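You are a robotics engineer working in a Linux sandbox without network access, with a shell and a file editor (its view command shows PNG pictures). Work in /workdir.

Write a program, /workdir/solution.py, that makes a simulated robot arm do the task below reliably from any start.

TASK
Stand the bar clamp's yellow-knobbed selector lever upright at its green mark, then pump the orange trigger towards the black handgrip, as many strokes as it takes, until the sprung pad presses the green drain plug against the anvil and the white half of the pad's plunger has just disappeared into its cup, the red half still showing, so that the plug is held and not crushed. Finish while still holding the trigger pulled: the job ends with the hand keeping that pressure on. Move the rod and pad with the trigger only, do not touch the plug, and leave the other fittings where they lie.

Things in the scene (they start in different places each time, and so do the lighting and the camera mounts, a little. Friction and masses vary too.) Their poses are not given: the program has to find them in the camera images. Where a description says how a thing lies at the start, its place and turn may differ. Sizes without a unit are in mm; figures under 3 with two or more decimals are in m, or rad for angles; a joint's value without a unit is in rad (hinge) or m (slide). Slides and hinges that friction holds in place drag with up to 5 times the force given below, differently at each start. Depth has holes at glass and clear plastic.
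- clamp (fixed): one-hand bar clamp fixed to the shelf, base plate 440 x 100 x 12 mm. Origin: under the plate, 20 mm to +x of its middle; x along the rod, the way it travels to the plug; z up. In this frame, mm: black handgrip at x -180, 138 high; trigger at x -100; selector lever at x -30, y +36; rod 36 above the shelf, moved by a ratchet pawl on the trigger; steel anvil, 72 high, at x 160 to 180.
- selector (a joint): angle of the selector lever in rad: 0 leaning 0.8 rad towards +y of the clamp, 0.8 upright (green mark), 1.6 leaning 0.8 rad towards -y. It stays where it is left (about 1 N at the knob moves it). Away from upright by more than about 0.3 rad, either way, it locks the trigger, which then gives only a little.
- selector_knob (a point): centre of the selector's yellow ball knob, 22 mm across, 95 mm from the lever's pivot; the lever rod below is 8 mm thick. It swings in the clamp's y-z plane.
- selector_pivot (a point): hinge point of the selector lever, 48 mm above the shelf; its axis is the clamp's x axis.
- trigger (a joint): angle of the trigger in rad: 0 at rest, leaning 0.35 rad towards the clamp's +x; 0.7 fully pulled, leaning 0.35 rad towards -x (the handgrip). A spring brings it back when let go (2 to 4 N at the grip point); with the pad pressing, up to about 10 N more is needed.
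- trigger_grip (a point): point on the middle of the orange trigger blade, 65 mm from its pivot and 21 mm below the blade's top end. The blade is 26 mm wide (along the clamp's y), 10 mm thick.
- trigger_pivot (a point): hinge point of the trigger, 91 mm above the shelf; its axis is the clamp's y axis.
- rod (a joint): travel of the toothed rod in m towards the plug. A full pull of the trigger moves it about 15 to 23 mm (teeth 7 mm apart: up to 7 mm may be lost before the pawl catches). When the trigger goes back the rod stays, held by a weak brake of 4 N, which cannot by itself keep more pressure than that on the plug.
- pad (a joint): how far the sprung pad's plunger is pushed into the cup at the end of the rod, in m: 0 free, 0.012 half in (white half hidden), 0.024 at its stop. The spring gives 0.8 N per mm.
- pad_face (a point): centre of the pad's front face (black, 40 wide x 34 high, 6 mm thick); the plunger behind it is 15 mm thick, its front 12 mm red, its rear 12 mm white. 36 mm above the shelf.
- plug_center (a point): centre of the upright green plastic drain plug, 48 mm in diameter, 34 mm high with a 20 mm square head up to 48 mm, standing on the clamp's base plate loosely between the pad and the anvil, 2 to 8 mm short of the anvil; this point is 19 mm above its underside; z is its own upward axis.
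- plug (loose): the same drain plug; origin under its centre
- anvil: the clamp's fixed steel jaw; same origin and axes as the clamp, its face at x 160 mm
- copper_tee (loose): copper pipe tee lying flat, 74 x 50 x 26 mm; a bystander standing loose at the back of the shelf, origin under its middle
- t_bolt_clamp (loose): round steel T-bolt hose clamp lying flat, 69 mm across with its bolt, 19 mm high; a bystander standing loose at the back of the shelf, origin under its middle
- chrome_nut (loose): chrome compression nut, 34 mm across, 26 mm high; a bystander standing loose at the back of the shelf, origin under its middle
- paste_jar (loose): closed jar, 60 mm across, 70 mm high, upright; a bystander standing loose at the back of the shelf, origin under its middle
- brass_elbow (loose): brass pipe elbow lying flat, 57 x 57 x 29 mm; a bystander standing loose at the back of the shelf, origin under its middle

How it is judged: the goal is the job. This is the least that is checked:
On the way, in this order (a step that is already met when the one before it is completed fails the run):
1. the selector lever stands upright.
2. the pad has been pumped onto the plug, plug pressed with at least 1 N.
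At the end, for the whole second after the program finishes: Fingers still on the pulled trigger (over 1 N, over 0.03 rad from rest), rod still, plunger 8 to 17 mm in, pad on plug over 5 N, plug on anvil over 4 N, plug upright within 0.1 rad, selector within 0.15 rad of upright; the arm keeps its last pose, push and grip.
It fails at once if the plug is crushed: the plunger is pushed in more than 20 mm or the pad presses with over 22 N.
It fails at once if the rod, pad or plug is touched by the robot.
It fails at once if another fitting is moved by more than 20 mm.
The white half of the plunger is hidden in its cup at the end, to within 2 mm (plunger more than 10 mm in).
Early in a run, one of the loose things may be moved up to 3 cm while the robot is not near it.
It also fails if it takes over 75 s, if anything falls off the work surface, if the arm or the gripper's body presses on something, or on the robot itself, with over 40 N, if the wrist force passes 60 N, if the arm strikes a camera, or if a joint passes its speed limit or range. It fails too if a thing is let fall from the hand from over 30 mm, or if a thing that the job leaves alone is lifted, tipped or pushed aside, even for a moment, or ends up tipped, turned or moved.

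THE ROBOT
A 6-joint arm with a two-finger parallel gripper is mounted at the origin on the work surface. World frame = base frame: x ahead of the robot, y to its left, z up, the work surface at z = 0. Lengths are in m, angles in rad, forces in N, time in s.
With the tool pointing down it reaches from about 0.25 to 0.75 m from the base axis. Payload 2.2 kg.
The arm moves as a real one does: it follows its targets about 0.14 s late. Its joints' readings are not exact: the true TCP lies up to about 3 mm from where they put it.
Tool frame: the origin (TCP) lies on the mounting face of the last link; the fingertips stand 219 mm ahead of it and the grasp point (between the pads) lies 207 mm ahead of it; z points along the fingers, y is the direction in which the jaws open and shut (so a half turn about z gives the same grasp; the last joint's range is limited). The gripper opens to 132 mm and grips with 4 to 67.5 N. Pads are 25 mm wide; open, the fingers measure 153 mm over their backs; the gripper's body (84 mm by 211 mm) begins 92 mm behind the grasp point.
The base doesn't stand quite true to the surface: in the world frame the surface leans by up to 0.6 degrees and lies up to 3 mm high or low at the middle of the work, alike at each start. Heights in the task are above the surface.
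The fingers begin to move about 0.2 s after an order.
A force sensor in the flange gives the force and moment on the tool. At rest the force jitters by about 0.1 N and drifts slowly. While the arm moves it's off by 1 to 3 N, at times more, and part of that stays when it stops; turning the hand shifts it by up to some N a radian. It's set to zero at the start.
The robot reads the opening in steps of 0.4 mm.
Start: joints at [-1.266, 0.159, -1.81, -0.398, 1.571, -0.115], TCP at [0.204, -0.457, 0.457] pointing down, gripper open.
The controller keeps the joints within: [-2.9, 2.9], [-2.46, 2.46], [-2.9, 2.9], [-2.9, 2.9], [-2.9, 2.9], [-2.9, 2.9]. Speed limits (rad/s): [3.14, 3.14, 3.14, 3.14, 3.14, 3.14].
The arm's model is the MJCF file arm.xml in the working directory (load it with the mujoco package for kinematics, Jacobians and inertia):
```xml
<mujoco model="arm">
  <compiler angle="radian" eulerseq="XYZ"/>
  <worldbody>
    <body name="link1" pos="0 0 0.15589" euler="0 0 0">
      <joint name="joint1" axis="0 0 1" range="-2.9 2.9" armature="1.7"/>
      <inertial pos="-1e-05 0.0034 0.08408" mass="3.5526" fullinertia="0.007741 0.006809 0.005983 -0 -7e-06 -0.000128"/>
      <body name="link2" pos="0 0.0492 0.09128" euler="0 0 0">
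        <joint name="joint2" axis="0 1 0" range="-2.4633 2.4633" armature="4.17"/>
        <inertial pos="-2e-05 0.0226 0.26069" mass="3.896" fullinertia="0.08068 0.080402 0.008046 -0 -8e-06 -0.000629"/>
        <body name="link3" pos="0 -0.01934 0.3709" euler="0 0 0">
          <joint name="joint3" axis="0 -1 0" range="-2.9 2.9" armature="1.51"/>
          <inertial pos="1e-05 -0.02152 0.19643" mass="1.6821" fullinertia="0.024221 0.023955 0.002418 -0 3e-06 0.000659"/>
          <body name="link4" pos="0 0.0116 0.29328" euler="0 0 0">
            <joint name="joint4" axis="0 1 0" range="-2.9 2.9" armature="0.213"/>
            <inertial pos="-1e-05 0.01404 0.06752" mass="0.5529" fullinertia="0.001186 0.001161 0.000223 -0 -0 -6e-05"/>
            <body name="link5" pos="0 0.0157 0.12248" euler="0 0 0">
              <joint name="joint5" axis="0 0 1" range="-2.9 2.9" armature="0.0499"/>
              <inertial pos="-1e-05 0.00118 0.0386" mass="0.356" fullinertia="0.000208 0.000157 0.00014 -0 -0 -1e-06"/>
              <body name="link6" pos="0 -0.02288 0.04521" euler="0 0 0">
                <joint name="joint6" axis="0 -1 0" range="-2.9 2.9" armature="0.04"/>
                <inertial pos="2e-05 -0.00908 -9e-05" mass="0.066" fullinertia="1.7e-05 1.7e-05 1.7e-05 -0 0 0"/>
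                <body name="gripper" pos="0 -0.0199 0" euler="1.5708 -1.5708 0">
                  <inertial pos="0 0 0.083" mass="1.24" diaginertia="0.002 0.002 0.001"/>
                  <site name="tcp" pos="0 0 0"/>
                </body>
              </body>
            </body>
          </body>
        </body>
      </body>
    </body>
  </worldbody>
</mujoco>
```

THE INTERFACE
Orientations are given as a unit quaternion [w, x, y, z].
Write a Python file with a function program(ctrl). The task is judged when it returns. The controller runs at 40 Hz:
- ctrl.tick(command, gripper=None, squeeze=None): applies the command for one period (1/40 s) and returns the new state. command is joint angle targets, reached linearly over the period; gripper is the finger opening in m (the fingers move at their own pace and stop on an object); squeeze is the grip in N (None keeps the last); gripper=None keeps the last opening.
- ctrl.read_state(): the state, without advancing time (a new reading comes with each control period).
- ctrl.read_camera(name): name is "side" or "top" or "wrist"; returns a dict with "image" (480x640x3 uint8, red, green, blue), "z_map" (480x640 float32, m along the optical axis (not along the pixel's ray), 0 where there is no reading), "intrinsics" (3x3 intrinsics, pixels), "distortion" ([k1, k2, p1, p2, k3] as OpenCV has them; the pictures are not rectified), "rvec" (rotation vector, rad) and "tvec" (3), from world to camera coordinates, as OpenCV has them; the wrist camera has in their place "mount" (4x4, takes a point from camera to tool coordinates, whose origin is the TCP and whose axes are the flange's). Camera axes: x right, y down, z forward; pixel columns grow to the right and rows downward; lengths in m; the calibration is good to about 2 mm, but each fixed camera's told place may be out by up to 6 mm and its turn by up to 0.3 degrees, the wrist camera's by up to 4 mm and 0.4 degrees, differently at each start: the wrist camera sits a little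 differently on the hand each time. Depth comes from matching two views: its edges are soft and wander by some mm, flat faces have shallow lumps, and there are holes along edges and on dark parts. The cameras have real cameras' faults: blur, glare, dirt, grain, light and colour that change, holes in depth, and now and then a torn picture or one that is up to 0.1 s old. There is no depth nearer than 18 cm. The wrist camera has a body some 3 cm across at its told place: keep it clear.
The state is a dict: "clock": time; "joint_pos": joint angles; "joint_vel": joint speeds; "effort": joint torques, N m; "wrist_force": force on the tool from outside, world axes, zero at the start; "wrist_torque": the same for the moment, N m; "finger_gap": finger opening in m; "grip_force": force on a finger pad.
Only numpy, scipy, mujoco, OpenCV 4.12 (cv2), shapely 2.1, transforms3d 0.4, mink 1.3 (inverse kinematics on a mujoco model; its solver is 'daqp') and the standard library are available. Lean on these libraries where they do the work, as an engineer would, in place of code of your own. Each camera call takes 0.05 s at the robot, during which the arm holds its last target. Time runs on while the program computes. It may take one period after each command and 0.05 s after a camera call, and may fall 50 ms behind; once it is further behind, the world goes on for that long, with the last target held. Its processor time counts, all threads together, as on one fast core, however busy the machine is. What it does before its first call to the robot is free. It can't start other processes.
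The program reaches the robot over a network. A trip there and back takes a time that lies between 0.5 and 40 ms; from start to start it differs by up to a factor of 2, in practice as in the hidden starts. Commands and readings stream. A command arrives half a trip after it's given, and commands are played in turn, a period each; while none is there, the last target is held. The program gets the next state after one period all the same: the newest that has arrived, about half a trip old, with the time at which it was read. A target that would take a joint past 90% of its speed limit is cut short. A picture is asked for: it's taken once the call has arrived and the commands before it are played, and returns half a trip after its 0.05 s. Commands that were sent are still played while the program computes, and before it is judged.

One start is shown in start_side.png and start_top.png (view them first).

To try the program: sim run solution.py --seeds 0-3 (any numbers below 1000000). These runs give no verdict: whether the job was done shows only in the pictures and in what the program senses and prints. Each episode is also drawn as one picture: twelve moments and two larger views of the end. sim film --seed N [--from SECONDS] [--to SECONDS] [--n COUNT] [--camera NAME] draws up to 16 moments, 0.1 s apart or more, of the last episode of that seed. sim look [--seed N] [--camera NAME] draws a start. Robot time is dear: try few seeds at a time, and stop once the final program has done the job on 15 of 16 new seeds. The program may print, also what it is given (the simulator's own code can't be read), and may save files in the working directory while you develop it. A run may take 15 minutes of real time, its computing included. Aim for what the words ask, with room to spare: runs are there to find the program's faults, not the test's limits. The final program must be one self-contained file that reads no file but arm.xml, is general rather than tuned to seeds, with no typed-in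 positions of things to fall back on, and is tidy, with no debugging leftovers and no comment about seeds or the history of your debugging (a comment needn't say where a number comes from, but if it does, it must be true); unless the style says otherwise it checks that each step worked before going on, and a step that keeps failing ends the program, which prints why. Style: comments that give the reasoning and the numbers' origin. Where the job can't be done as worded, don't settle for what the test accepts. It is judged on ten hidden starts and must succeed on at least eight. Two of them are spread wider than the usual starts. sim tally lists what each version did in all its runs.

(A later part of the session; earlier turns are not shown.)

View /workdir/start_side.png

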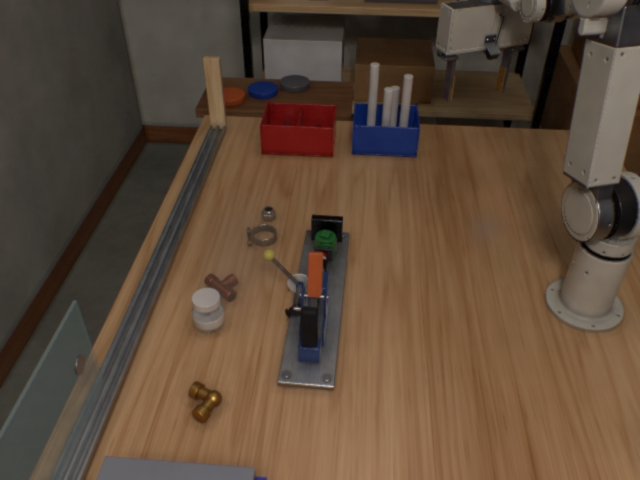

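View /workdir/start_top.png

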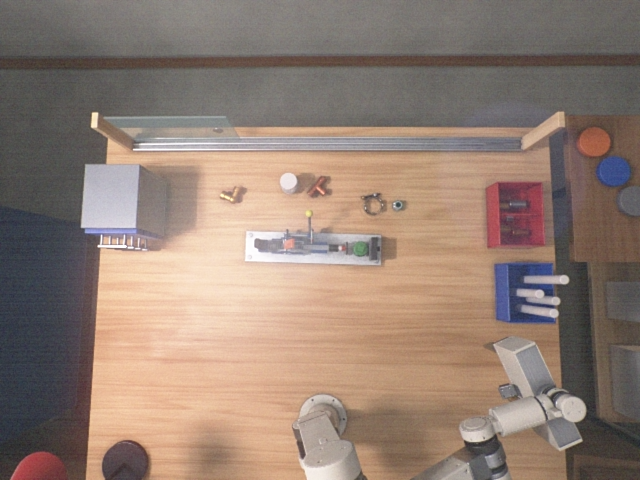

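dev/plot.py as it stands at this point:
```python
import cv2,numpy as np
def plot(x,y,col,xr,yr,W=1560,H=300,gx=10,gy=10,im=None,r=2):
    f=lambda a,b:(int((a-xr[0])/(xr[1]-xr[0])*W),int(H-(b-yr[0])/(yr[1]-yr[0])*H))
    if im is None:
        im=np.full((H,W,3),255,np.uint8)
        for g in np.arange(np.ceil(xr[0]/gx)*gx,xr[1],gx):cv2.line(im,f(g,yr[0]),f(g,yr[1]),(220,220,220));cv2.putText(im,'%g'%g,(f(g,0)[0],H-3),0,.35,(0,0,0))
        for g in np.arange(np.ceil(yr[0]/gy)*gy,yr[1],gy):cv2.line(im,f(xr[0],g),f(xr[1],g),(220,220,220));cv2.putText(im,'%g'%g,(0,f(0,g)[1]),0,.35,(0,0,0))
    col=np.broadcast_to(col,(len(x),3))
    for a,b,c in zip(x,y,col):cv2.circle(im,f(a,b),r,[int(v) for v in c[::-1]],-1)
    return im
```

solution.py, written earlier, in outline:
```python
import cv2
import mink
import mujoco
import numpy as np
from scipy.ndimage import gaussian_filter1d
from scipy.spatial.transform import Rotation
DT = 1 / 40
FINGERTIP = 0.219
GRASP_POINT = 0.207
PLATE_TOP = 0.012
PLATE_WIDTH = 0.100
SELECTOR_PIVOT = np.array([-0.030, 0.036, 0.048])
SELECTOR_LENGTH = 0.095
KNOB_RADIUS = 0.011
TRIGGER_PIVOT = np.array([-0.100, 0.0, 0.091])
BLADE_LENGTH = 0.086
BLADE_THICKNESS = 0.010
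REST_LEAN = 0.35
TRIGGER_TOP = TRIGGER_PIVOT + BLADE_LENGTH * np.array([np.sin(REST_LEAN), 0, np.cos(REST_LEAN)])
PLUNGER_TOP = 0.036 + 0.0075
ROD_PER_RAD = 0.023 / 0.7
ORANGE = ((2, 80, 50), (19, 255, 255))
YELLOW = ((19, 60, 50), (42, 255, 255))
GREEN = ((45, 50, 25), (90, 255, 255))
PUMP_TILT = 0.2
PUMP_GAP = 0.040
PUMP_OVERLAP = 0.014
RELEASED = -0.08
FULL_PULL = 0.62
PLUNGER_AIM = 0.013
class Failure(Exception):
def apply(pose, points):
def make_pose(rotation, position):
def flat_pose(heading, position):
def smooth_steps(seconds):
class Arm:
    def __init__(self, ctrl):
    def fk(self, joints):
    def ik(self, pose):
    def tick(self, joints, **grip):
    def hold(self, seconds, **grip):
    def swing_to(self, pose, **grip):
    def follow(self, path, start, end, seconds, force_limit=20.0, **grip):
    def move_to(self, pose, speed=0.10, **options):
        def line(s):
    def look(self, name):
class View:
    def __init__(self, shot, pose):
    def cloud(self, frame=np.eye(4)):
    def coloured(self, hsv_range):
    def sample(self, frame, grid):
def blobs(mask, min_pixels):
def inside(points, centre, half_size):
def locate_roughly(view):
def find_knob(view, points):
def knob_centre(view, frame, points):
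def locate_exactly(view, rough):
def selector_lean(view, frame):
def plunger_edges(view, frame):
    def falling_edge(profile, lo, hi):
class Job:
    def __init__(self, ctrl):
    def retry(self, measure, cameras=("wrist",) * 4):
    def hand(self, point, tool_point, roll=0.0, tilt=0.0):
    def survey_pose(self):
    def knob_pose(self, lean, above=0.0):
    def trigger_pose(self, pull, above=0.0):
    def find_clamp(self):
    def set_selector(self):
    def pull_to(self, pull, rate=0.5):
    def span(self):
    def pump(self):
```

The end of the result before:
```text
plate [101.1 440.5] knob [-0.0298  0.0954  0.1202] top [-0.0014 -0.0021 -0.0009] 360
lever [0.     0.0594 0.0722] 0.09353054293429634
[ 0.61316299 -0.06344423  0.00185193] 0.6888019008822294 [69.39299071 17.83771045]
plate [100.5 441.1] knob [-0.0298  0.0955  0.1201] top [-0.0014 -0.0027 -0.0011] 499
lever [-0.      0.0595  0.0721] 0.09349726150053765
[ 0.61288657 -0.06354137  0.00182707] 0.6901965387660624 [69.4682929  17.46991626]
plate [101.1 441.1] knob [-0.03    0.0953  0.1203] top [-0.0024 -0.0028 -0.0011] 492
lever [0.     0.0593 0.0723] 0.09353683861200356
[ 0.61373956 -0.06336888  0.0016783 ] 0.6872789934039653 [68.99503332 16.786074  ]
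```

```bash
cd /workdir; sim run dev/rec.py --seeds 1
```

```text
seed 1: stopped at 69.73 s: the program stopped with an error, or used up its computing time (69.73 s, 0.7 s of it while the program computed)
  peaks (forces smoothed over 0.04 s; joint_speed as a share of its limit): {'wrist_N': 20.12, 'joint_speed': 0.37}
  printed:
    Traceback (most recent call last):
      File "/workdir/dev/rec.py", line 384, in program
        pickle.dump(LOG,open(name,'wb'))
        ~~~~~~~~~~~^^^^^^^^^^^^^^^^^^^^^
    OSError: [Errno 27] File too large
    plate [100.2 437.5] knob [-0.0285  0.0957  0.12  ] top [-0.0016  0.001  -0.0009] 411
    lever [0.0003 0.0597 0.072 ] 0.09353617759296581
    selector leans +0.693 rad
    gap 0.021318 11.999921752139926
    lever [0.0001 0.0041 0.0939] 0.09398448336007356
    selector upright, +0.043 rad
    t 14.5 pull -0.080 front 67.7 rear 15.4 span 52.3 [ 0.  -0.3 -0.1] 0.0 0.04
    t 14.9 pull -0.080 front 67.7 rear 15.4 span 52.3 [ 0.1 -0.3  0.1] 0.0 0.04
    t 15.7 pull 0.040 front 67.7 rear 15.4 span 52.3 [ 6.1 -0.8 -3.4] 2.0 0.04
    t 16.5 pull 0.160 front 73.5 rear 21.1 span 52.4 [ 5.6 -1.7 -2.5] 2.0 0.04
    t 17.3 pull 0.280 front 78.0 rear 25.4 span 52.6 [ 5.3 -1.8 -1.9] 2.1 0.04
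    t 18.1 pull 0.400 front 81.7 rear 29.1 span 52.7 [ 5.6 -2.1 -1.9] 2.2 0.04
    t 18.9 pull 0.520 front 84.9 rear 32.6 span 52.3 [ 6.8  1.7 -2.1] 2.3 0.04
    t 19.8 pull 0.620 front 87.9 rear 34.9 span 53.1 [ 8.   2.4 -1.9] 2.7 0.04
    t 21.2 pull -0.080 front 88.5 rear 35.9 span 52.6 [ 0.7 -0.5  0.3] 0.0 0.04
    t 22.0 pull 0.040 front 88.5 rear 35.7 span 52.8 [ 2.2 -1.4 -0.5] 0.6 0.04
    t 22.8 pull 0.160 front 88.5 rear 35.5 span 53.0 [ 2.4 -0.6  0.1] 0.8 0.04
    t 23.6 pull 0.280 front 91.5 rear 38.6 span 52.9 [ 5.7 -1.6 -2.7] 2.1 0.04
    t 24.4 pull 0.400 front 95.0 rear 42.7 span 52.3 [ 5.7 -2.7 -1.5] 2.2 0.04
    t 25.2 pull 0.520 front 98.9 rear 46.0 span 52.8 [ 6.1  2.4 -1.4] 2.3 0.04
    t 26.1 pull 0.620 front 101.1 rear 48.7 span 52.4 [ 7.2  3.5 -1.6] 2.8 0.04
    t 27.5 pull -0.080 front 102.2 rear 49.6 span 52.6 [ 0.7 -0.5  0.2] 0.0 0.04
    t 28.3 pull 0.040 front 101.7 rear 49.1 span 52.6 [ 2.3 -0.3 -0.7] 0.6 0.04
    t 29.1 pull 0.160 front 101.7 rear 49.0 span 52.7 [ 2.5 -0.2 -0.6] 0.8 0.04
    t 29.9 pull 0.280 front 101.5 rear 52.2 span 49.3 [ 7.2  0.  -3.3] 2.5 0.04
    t 30.7 pull 0.400 front 101.8 rear 55.3 span 46.5 [ 7.5 -1.2 -3.7] 3.0 0.04
    t 31.5 pull 0.520 front 102.3 rear 58.3 span 44.0 [ 9.5 -2.2 -3.4] 3.5 0.04
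    t 32.3 pull 0.620 front 102.8 rear 60.8 span 42.0 [ 9.  -3.2 -0.4] 3.6 0.04
    t 33.8 pull -0.080 front 102.5 rear 56.2 span 46.4 [ 0.2 -0.9  0.4] 0.0 0.04
    t 34.6 pull 0.040 front 101.8 rear 55.6 span 46.2 [ 2.4 -1.  -0. ] 0.6 0.04
    t 35.4 pull 0.160 front 101.7 rear 55.9 span 45.9 [ 3.1 -0.1 -0.7] 1.1 0.04
    t 36.2 pull 0.280 front 102.0 rear 58.3 span 43.7 [ 9.   1.  -4.1] 3.4 0.04
    t 37.0 pull 0.400 front 103.4 rear 61.8 span 41.6 [10.4 -2.1 -4.7] 3.9 0.04
    t 37.8 pull 0.471 front 104.3 rear 64.1 span 40.2 [10.7 -1.4 -5.3] 4.1 0.04
    t 38.6 pull 0.500 front 104.7 rear 64.8 span 40.0 [11.7 -0.4 -5.8] 4.2 0.04
    t 39.4 pull 0.521 front 32.9 rear -11.4 span 44.3 [10.7 -2.9 -3.7] 4.3 0.04
    t 40.3 pull 0.620 front 46.4 rear -10.8 span 57.1 [11.4 -0.3 -4.9] 4.3 0.04
    t 41.7 pull -0.080 front 102.5 rear 56.1 span 46.5 [-0. -1.  1.] 0.0 0.04
    t 42.5 pull 0.040 front 101.8 rear 55.5 span 46.2 [ 2.  -0.7 -0.1] 0.6 0.04
    t 43.3 pull 0.160 front 101.9 rear 55.7 span 46.2 [ 4.2  0.1 -1.5] 1.5 0.04
    t 44.1 pull 0.280 front 101.8 rear 58.4 span 43.4 [ 9.4  0.1 -4.3] 3.3 0.04
    t 44.9 pull 0.400 front 103.3 rear 62.0 span 41.3 [10.4 -2.7 -5.7] 3.9 0.04
    t 45.7 pull 0.461 front 104.2 rear 63.6 span 40.6 [10.7 -3.2 -4.2] 4.2 0.04
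    t 46.5 pull 0.501 front 32.2 rear -11.4 span 43.6 [10.9 -4.  -5. ] 4.2 0.04
    t 47.4 pull 0.620 front 36.8 rear -10.8 span 47.6 [10.9 -3.1 -4.6] 4.2 0.04
    t 48.8 pull -0.080 front 102.5 rear 55.8 span 46.6 [ 0.3 -0.5  0.6] 0.0 0.04
    t 49.6 pull 0.040 front 101.9 rear 55.6 span 46.3 [ 2.7 -0.7 -0.3] 0.6 0.04
    t 50.4 pull 0.160 front 101.8 rear 55.6 span 46.2 [ 4.6 -0.1 -1. ] 1.5 0.04
    t 51.2 pull 0.280 front 102.1 rear 58.3 span 43.8 [ 8.5  1.1 -4.3] 3.3 0.04
    t 52.0 pull 0.400 front 103.4 rear 62.1 span 41.3 [10.1  2.5 -4.9] 3.9 0.04
    t 52.8 pull 0.463 front 30.4 rear -11.4 span 41.7 [10.7  2.7 -4.7] 4.1 0.04
    t 53.6 pull 0.537 front 32.8 rear -10.9 span 43.7 [10.7  1.8 -4.3] 4.3 0.04
    t 54.5 pull 0.620 front 37.0 rear -10.5 span 47.4 [11.5  2.8 -3.8] 4.7 0.04
    t 55.9 pull -0.080 front 102.5 rear 55.9 span 46.6 [ 0.  -0.3  0.9] 0.0 0.04
    t 56.7 pull 0.040 front 101.9 rear 55.6 span 46.4 [ 2.7 -0.4 -0.9] 0.6 0.04
    t 57.5 pull 0.160 front 101.7 rear 55.5 span 46.3 [ 4.2  0.6 -1.5] 1.5 0.04
    t 58.3 pull 0.280 front 102.1 rear 58.3 span 43.8 [ 8.8  0.9 -4.2] 3.4 0.04
    t 59.1 pull 0.400 front 103.4 rear 61.9 span 41.5 [10.2 -1.9 -5.5] 3.9 0.04
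    t 59.9 pull 0.470 front 104.5 rear 63.6 span 40.8 [10.6 -3.6 -5.1] 4.2 0.04
    t 60.7 pull 0.518 front 34.4 rear -11.4 span 45.8 [11.2 -3.9 -6. ] 4.2 0.04
    t 61.6 pull 0.620 front 36.6 rear -10.8 span 47.5 [11.7 -3.3 -4.8] 4.3 0.04
    t 63.0 pull -0.080 front 102.5 rear 55.8 span 46.7 [1.2 0.1 0.3] 0.0 0.04
    t 63.8 pull 0.040 front 101.8 rear 55.6 span 46.2 [ 2.6 -0.7 -0.1] 0.6 0.04
    t 64.6 pull 0.160 front 101.8 rear 55.6 span 46.1 [ 5.3 -0.1 -0.6] 1.5 0.04
    t 65.4 pull 0.280 front 102.0 rear 58.4 span 43.7 [ 8.8  1.1 -4.6] 3.4 0.04
    t 66.2 pull 0.400 front 103.4 rear 61.9 span 41.5 [11.1  1.4 -5.5] 3.9 0.04
    t 67.0 pull 0.468 front 30.0 rear -11.4 span 41.4 [10.6  1.4 -5.8] 4.1 0.04
    t 67.8 pull 0.534 front 43.4 rear -11.1 span 54.5 [11.2  1.6 -5.9] 4.3 0.04
    t 68.7 pull 0.620 front 36.5 rear -10.5 span 47.0 [12.4  3.2 -4.3] 4.6 0.04
    /workdir/dev/log_217558736166.pkl
seed 1 drawn, picture: /workdir/pics/film_4_1.png
1 run
```

View /workdir/pics/film_4_1.png

```bash
cd /workdir; ls -la dev; sim film --seed 1 --from 34.5 --to 40.5 --n 8 --camera wrist
```

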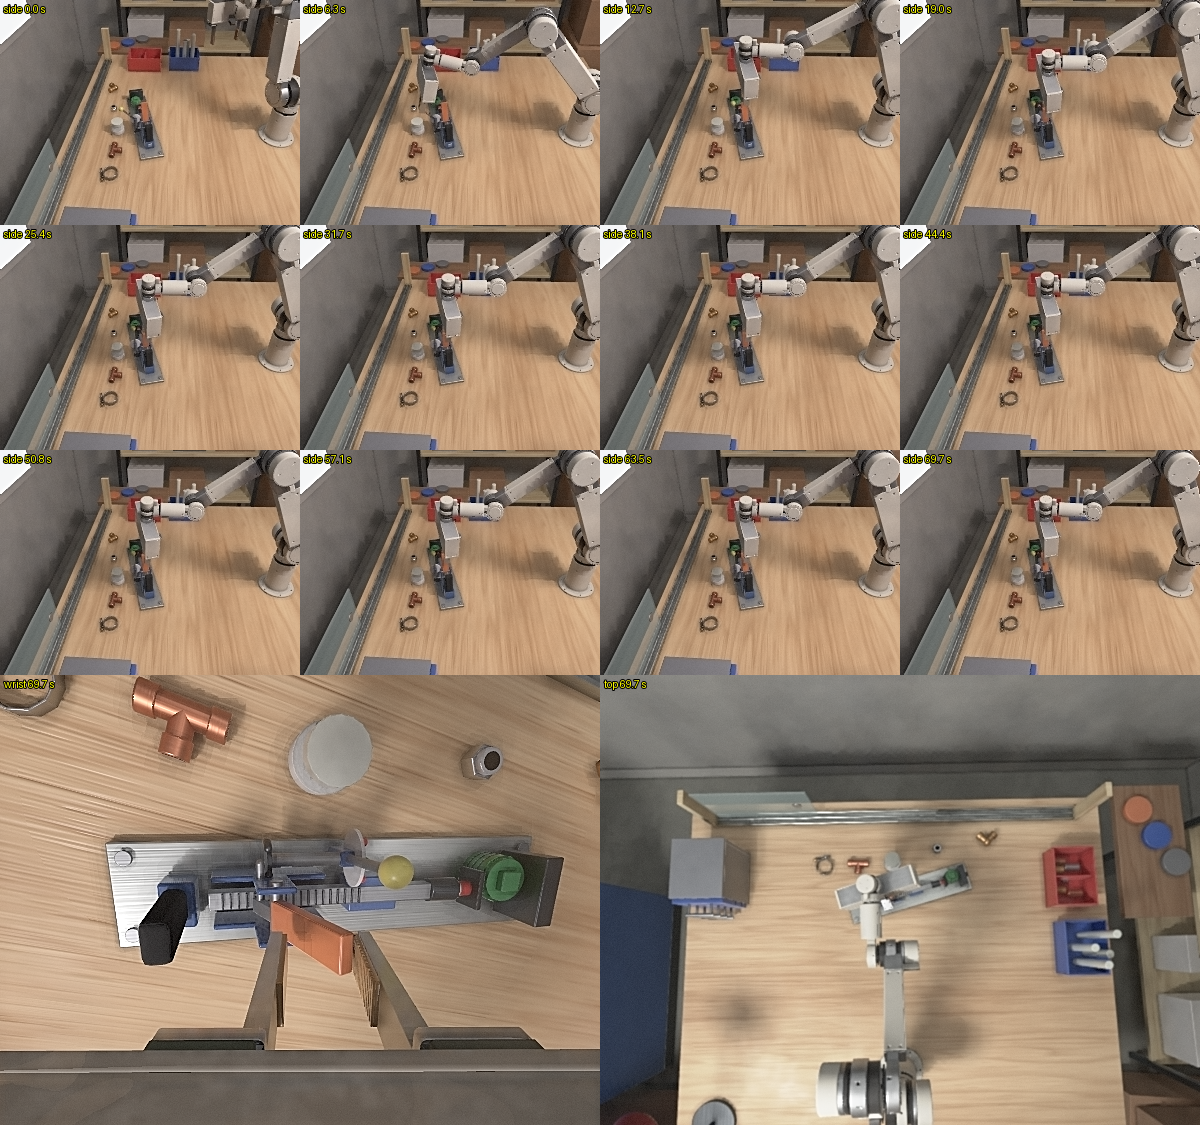

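```text
total 101484
drwxr-xr-x 2 agent agent     4096 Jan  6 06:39 .
drwxr-xr-x 4 agent agent     4096 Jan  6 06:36 ..
-rw-r--r-- 1 agent agent     2143 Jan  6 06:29 base.py
-rw-r--r-- 1 agent agent      405 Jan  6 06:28 grab.py
-rw-r--r-- 1 agent agent  6453166 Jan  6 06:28 grab_1799216900242946418.pkl
-rw-r--r-- 1 agent agent  6453166 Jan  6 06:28 grab_1799216901851609450.pkl
-rw-r--r-- 1 agent agent 67108864 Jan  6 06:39 log_217558736166.pkl
-rw-r--r-- 1 agent agent     3377 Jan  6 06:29 look.py
-rw-r--r-- 1 agent agent 21509451 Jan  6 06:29 look_1799216993611354292.pkl
-rwxr-xr-x 1 agent agent      826 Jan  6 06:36 mk.sh
-rw-r--r-- 1 agent agent      683 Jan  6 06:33 plot.py
-rw-r--r-- 1 agent agent    15956 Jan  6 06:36 rec.py
-rw-r--r-- 1 agent agent      782 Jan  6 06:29 t1.py
-rw-r--r-- 1 agent agent     1109 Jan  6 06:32 t2.py
-rw-r--r-- 1 agent agent     1750 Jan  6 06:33 t3.py
-rw-r--r-- 1 agent agent   504551 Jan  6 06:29 top0.png
-rw-r--r-- 1 agent agent   556850 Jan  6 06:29 top1.png
-rw-r--r-- 1 agent agent   804834 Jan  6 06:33 v.png
-rw-r--r-- 1 agent agent   456093 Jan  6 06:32 v2.png
picture: /workdir/pics/part_0_1.png
```

```bash
cd /workdir; cat > dev/recover.py <<'E'
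import pickle,numpy as np
u=pickle._Unpickler(open('dev/log_217558736166.pkl','rb'))
try:u.load()
except Exception as e:print(repr(e))
vs=[o for o in u.memo.values() if isinstance(o,dict) and 'shot' in o]
st=[o for o in u.memo.values() if isinstance(o,list) and len(o)>500][0]
print(len(vs),len(st))
pickle.dump(dict(views=vs[:40],states=st),open('dev/log_1.pkl','wb'))
E
python dev/recover.py; rm dev/log_217558736166.pkl
cat > dev/strips.py <<'E'
import sys,pickle,numpy as np,cv2
sys.path.insert(0,'.');import solution as S
L=pickle.load(open(sys.argv[1],'rb'));ims=[]
idx=eval(sys.argv[2])
for i in idx:
    x=L['views'][i];v=S.View(x['shot'],x['pose'])
    xs,ys=np.arange(-.02,.14,.0002),np.arange(.022,-.022,-.0002)
    g=np.dstack([*np.meshgrid(xs,ys),np.full((len(ys),len(xs)),S.PLUNGER_TOP)])
    im=(v.sample(x['frame'],g)**(1/2.2)*255*1.3).clip(0,255).astype(np.uint8)[...,::-1].copy()
    for t in range(0,140,10):cv2.line(im,((t+20)*5,205),((t+20)*5,220),(0,255,255))
    cv2.putText(im,'%d pull %.2f'%(i,x['pull']),(5,15),0,.5,(0,255,255));ims.append(im)
if len(ims)%2:ims.append(ims[0]*0)
cv2.imwrite('dev/v.png',np.vstack([np.hstack(ims[i:i+2]) for i in range(0,len(ims),2)]))
E
python dev/strips.py dev/log_1.pkl "[4,11,18,19,22,25,26,30,31,32,33,34]"
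```

View /workdir/dev/v.png

View /workdir/pics/part_0_1.png

```text
EOFError()
55 2593
```

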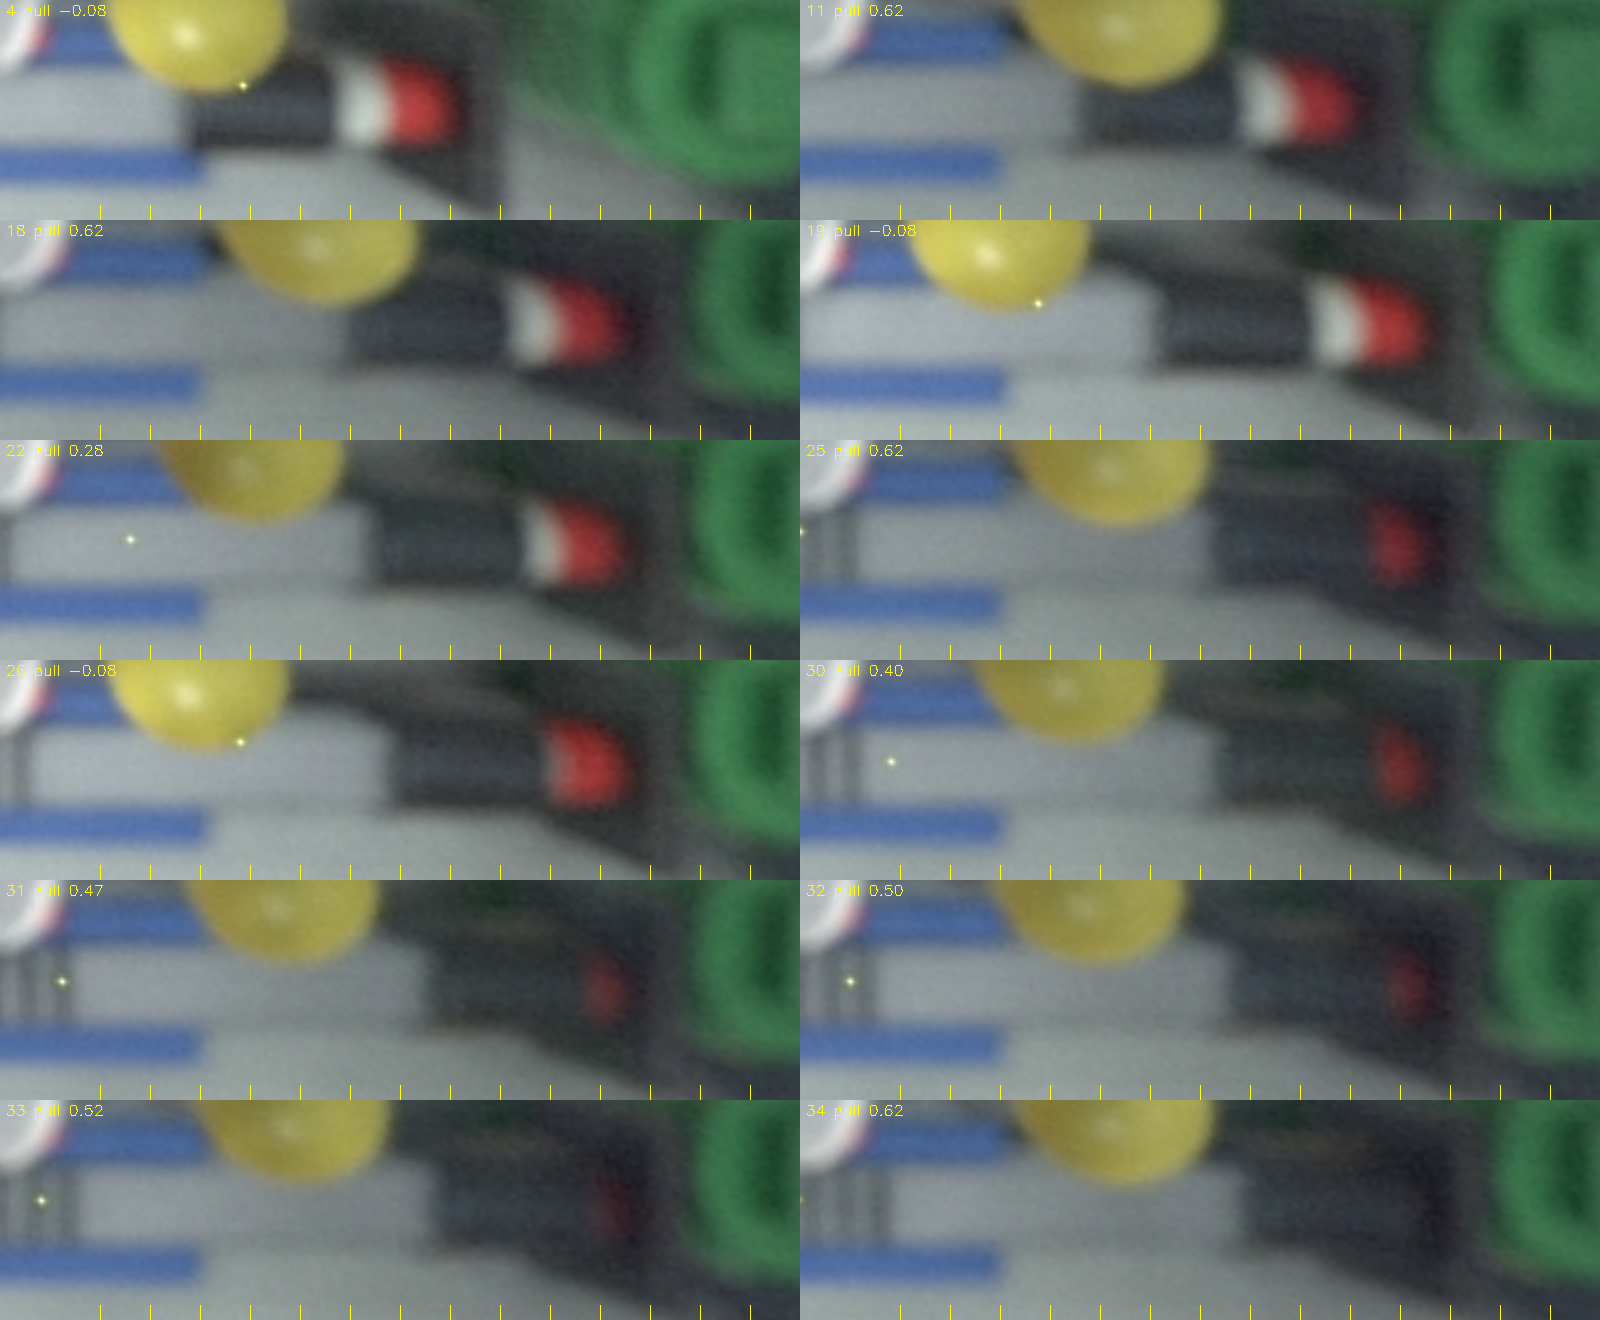

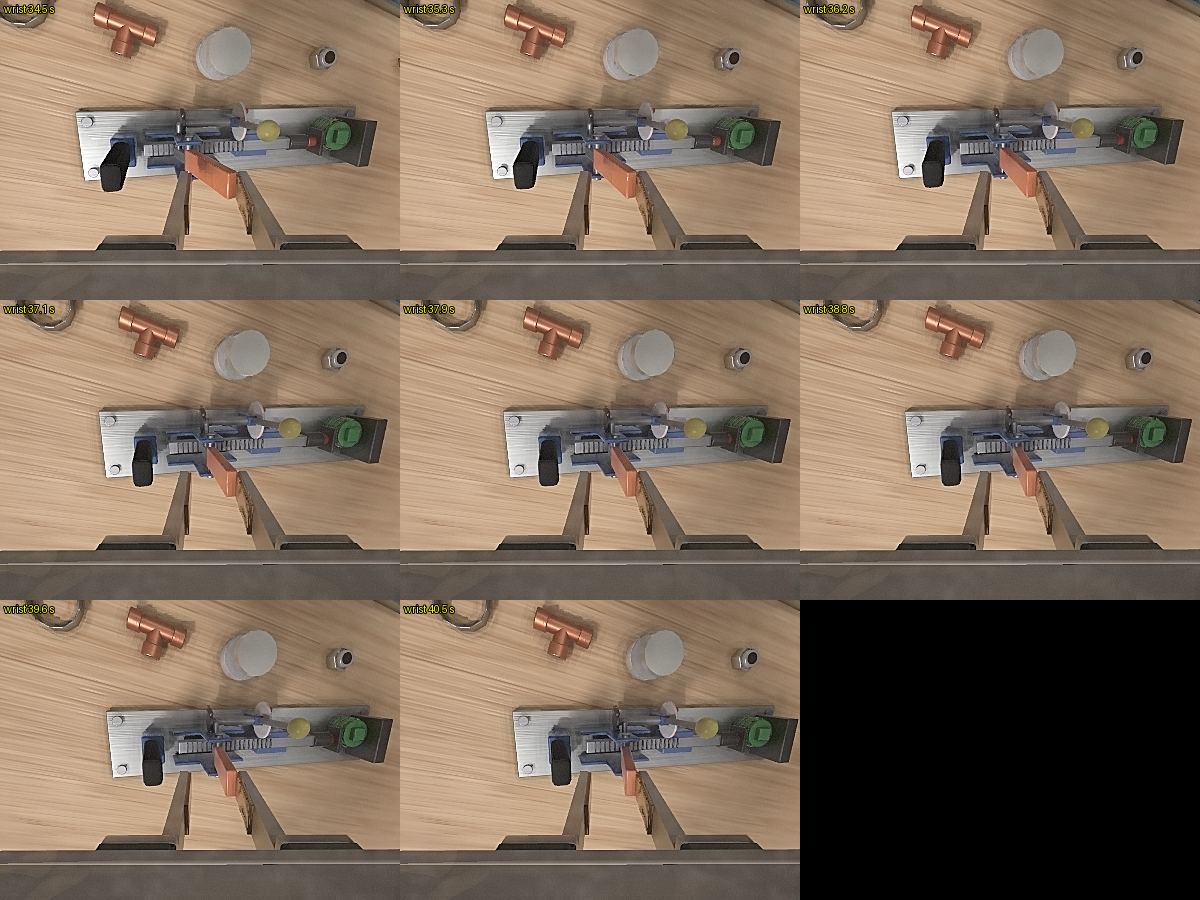

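```bash
cd /workdir; cat > dev/forces.py <<'E'
import sys,pickle,numpy as np,cv2
sys.path.insert(0,'.');from plot import plot
L=pickle.load(open(sys.argv[1],'rb'));F=L['views'][-1]['frame']
t=np.array([s['clock'] for q,s in L['states']]);f=np.array([s['wrist_force'] for q,s in L['states']])@F[:3,:3];g=np.array([s['grip_force'] for q,s in L['states']])
ims=[]
for a in (0,15,30):
    im=None
    for k in range(3):im=plot(t,f[:,k],np.eye(3)[k]*220,(a,a+15),(-22,22),H=400,gx=1,gy=5,im=im)
    ims.append(plot(t,g,(0,0,0),(a,a+15),(-22,22),H=400,im=im,r=1))
cv2.imwrite('dev/v.png',np.vstack(ims))
E
python dev/forces.py dev/log_1.pkl
```

View /workdir/dev/v.png

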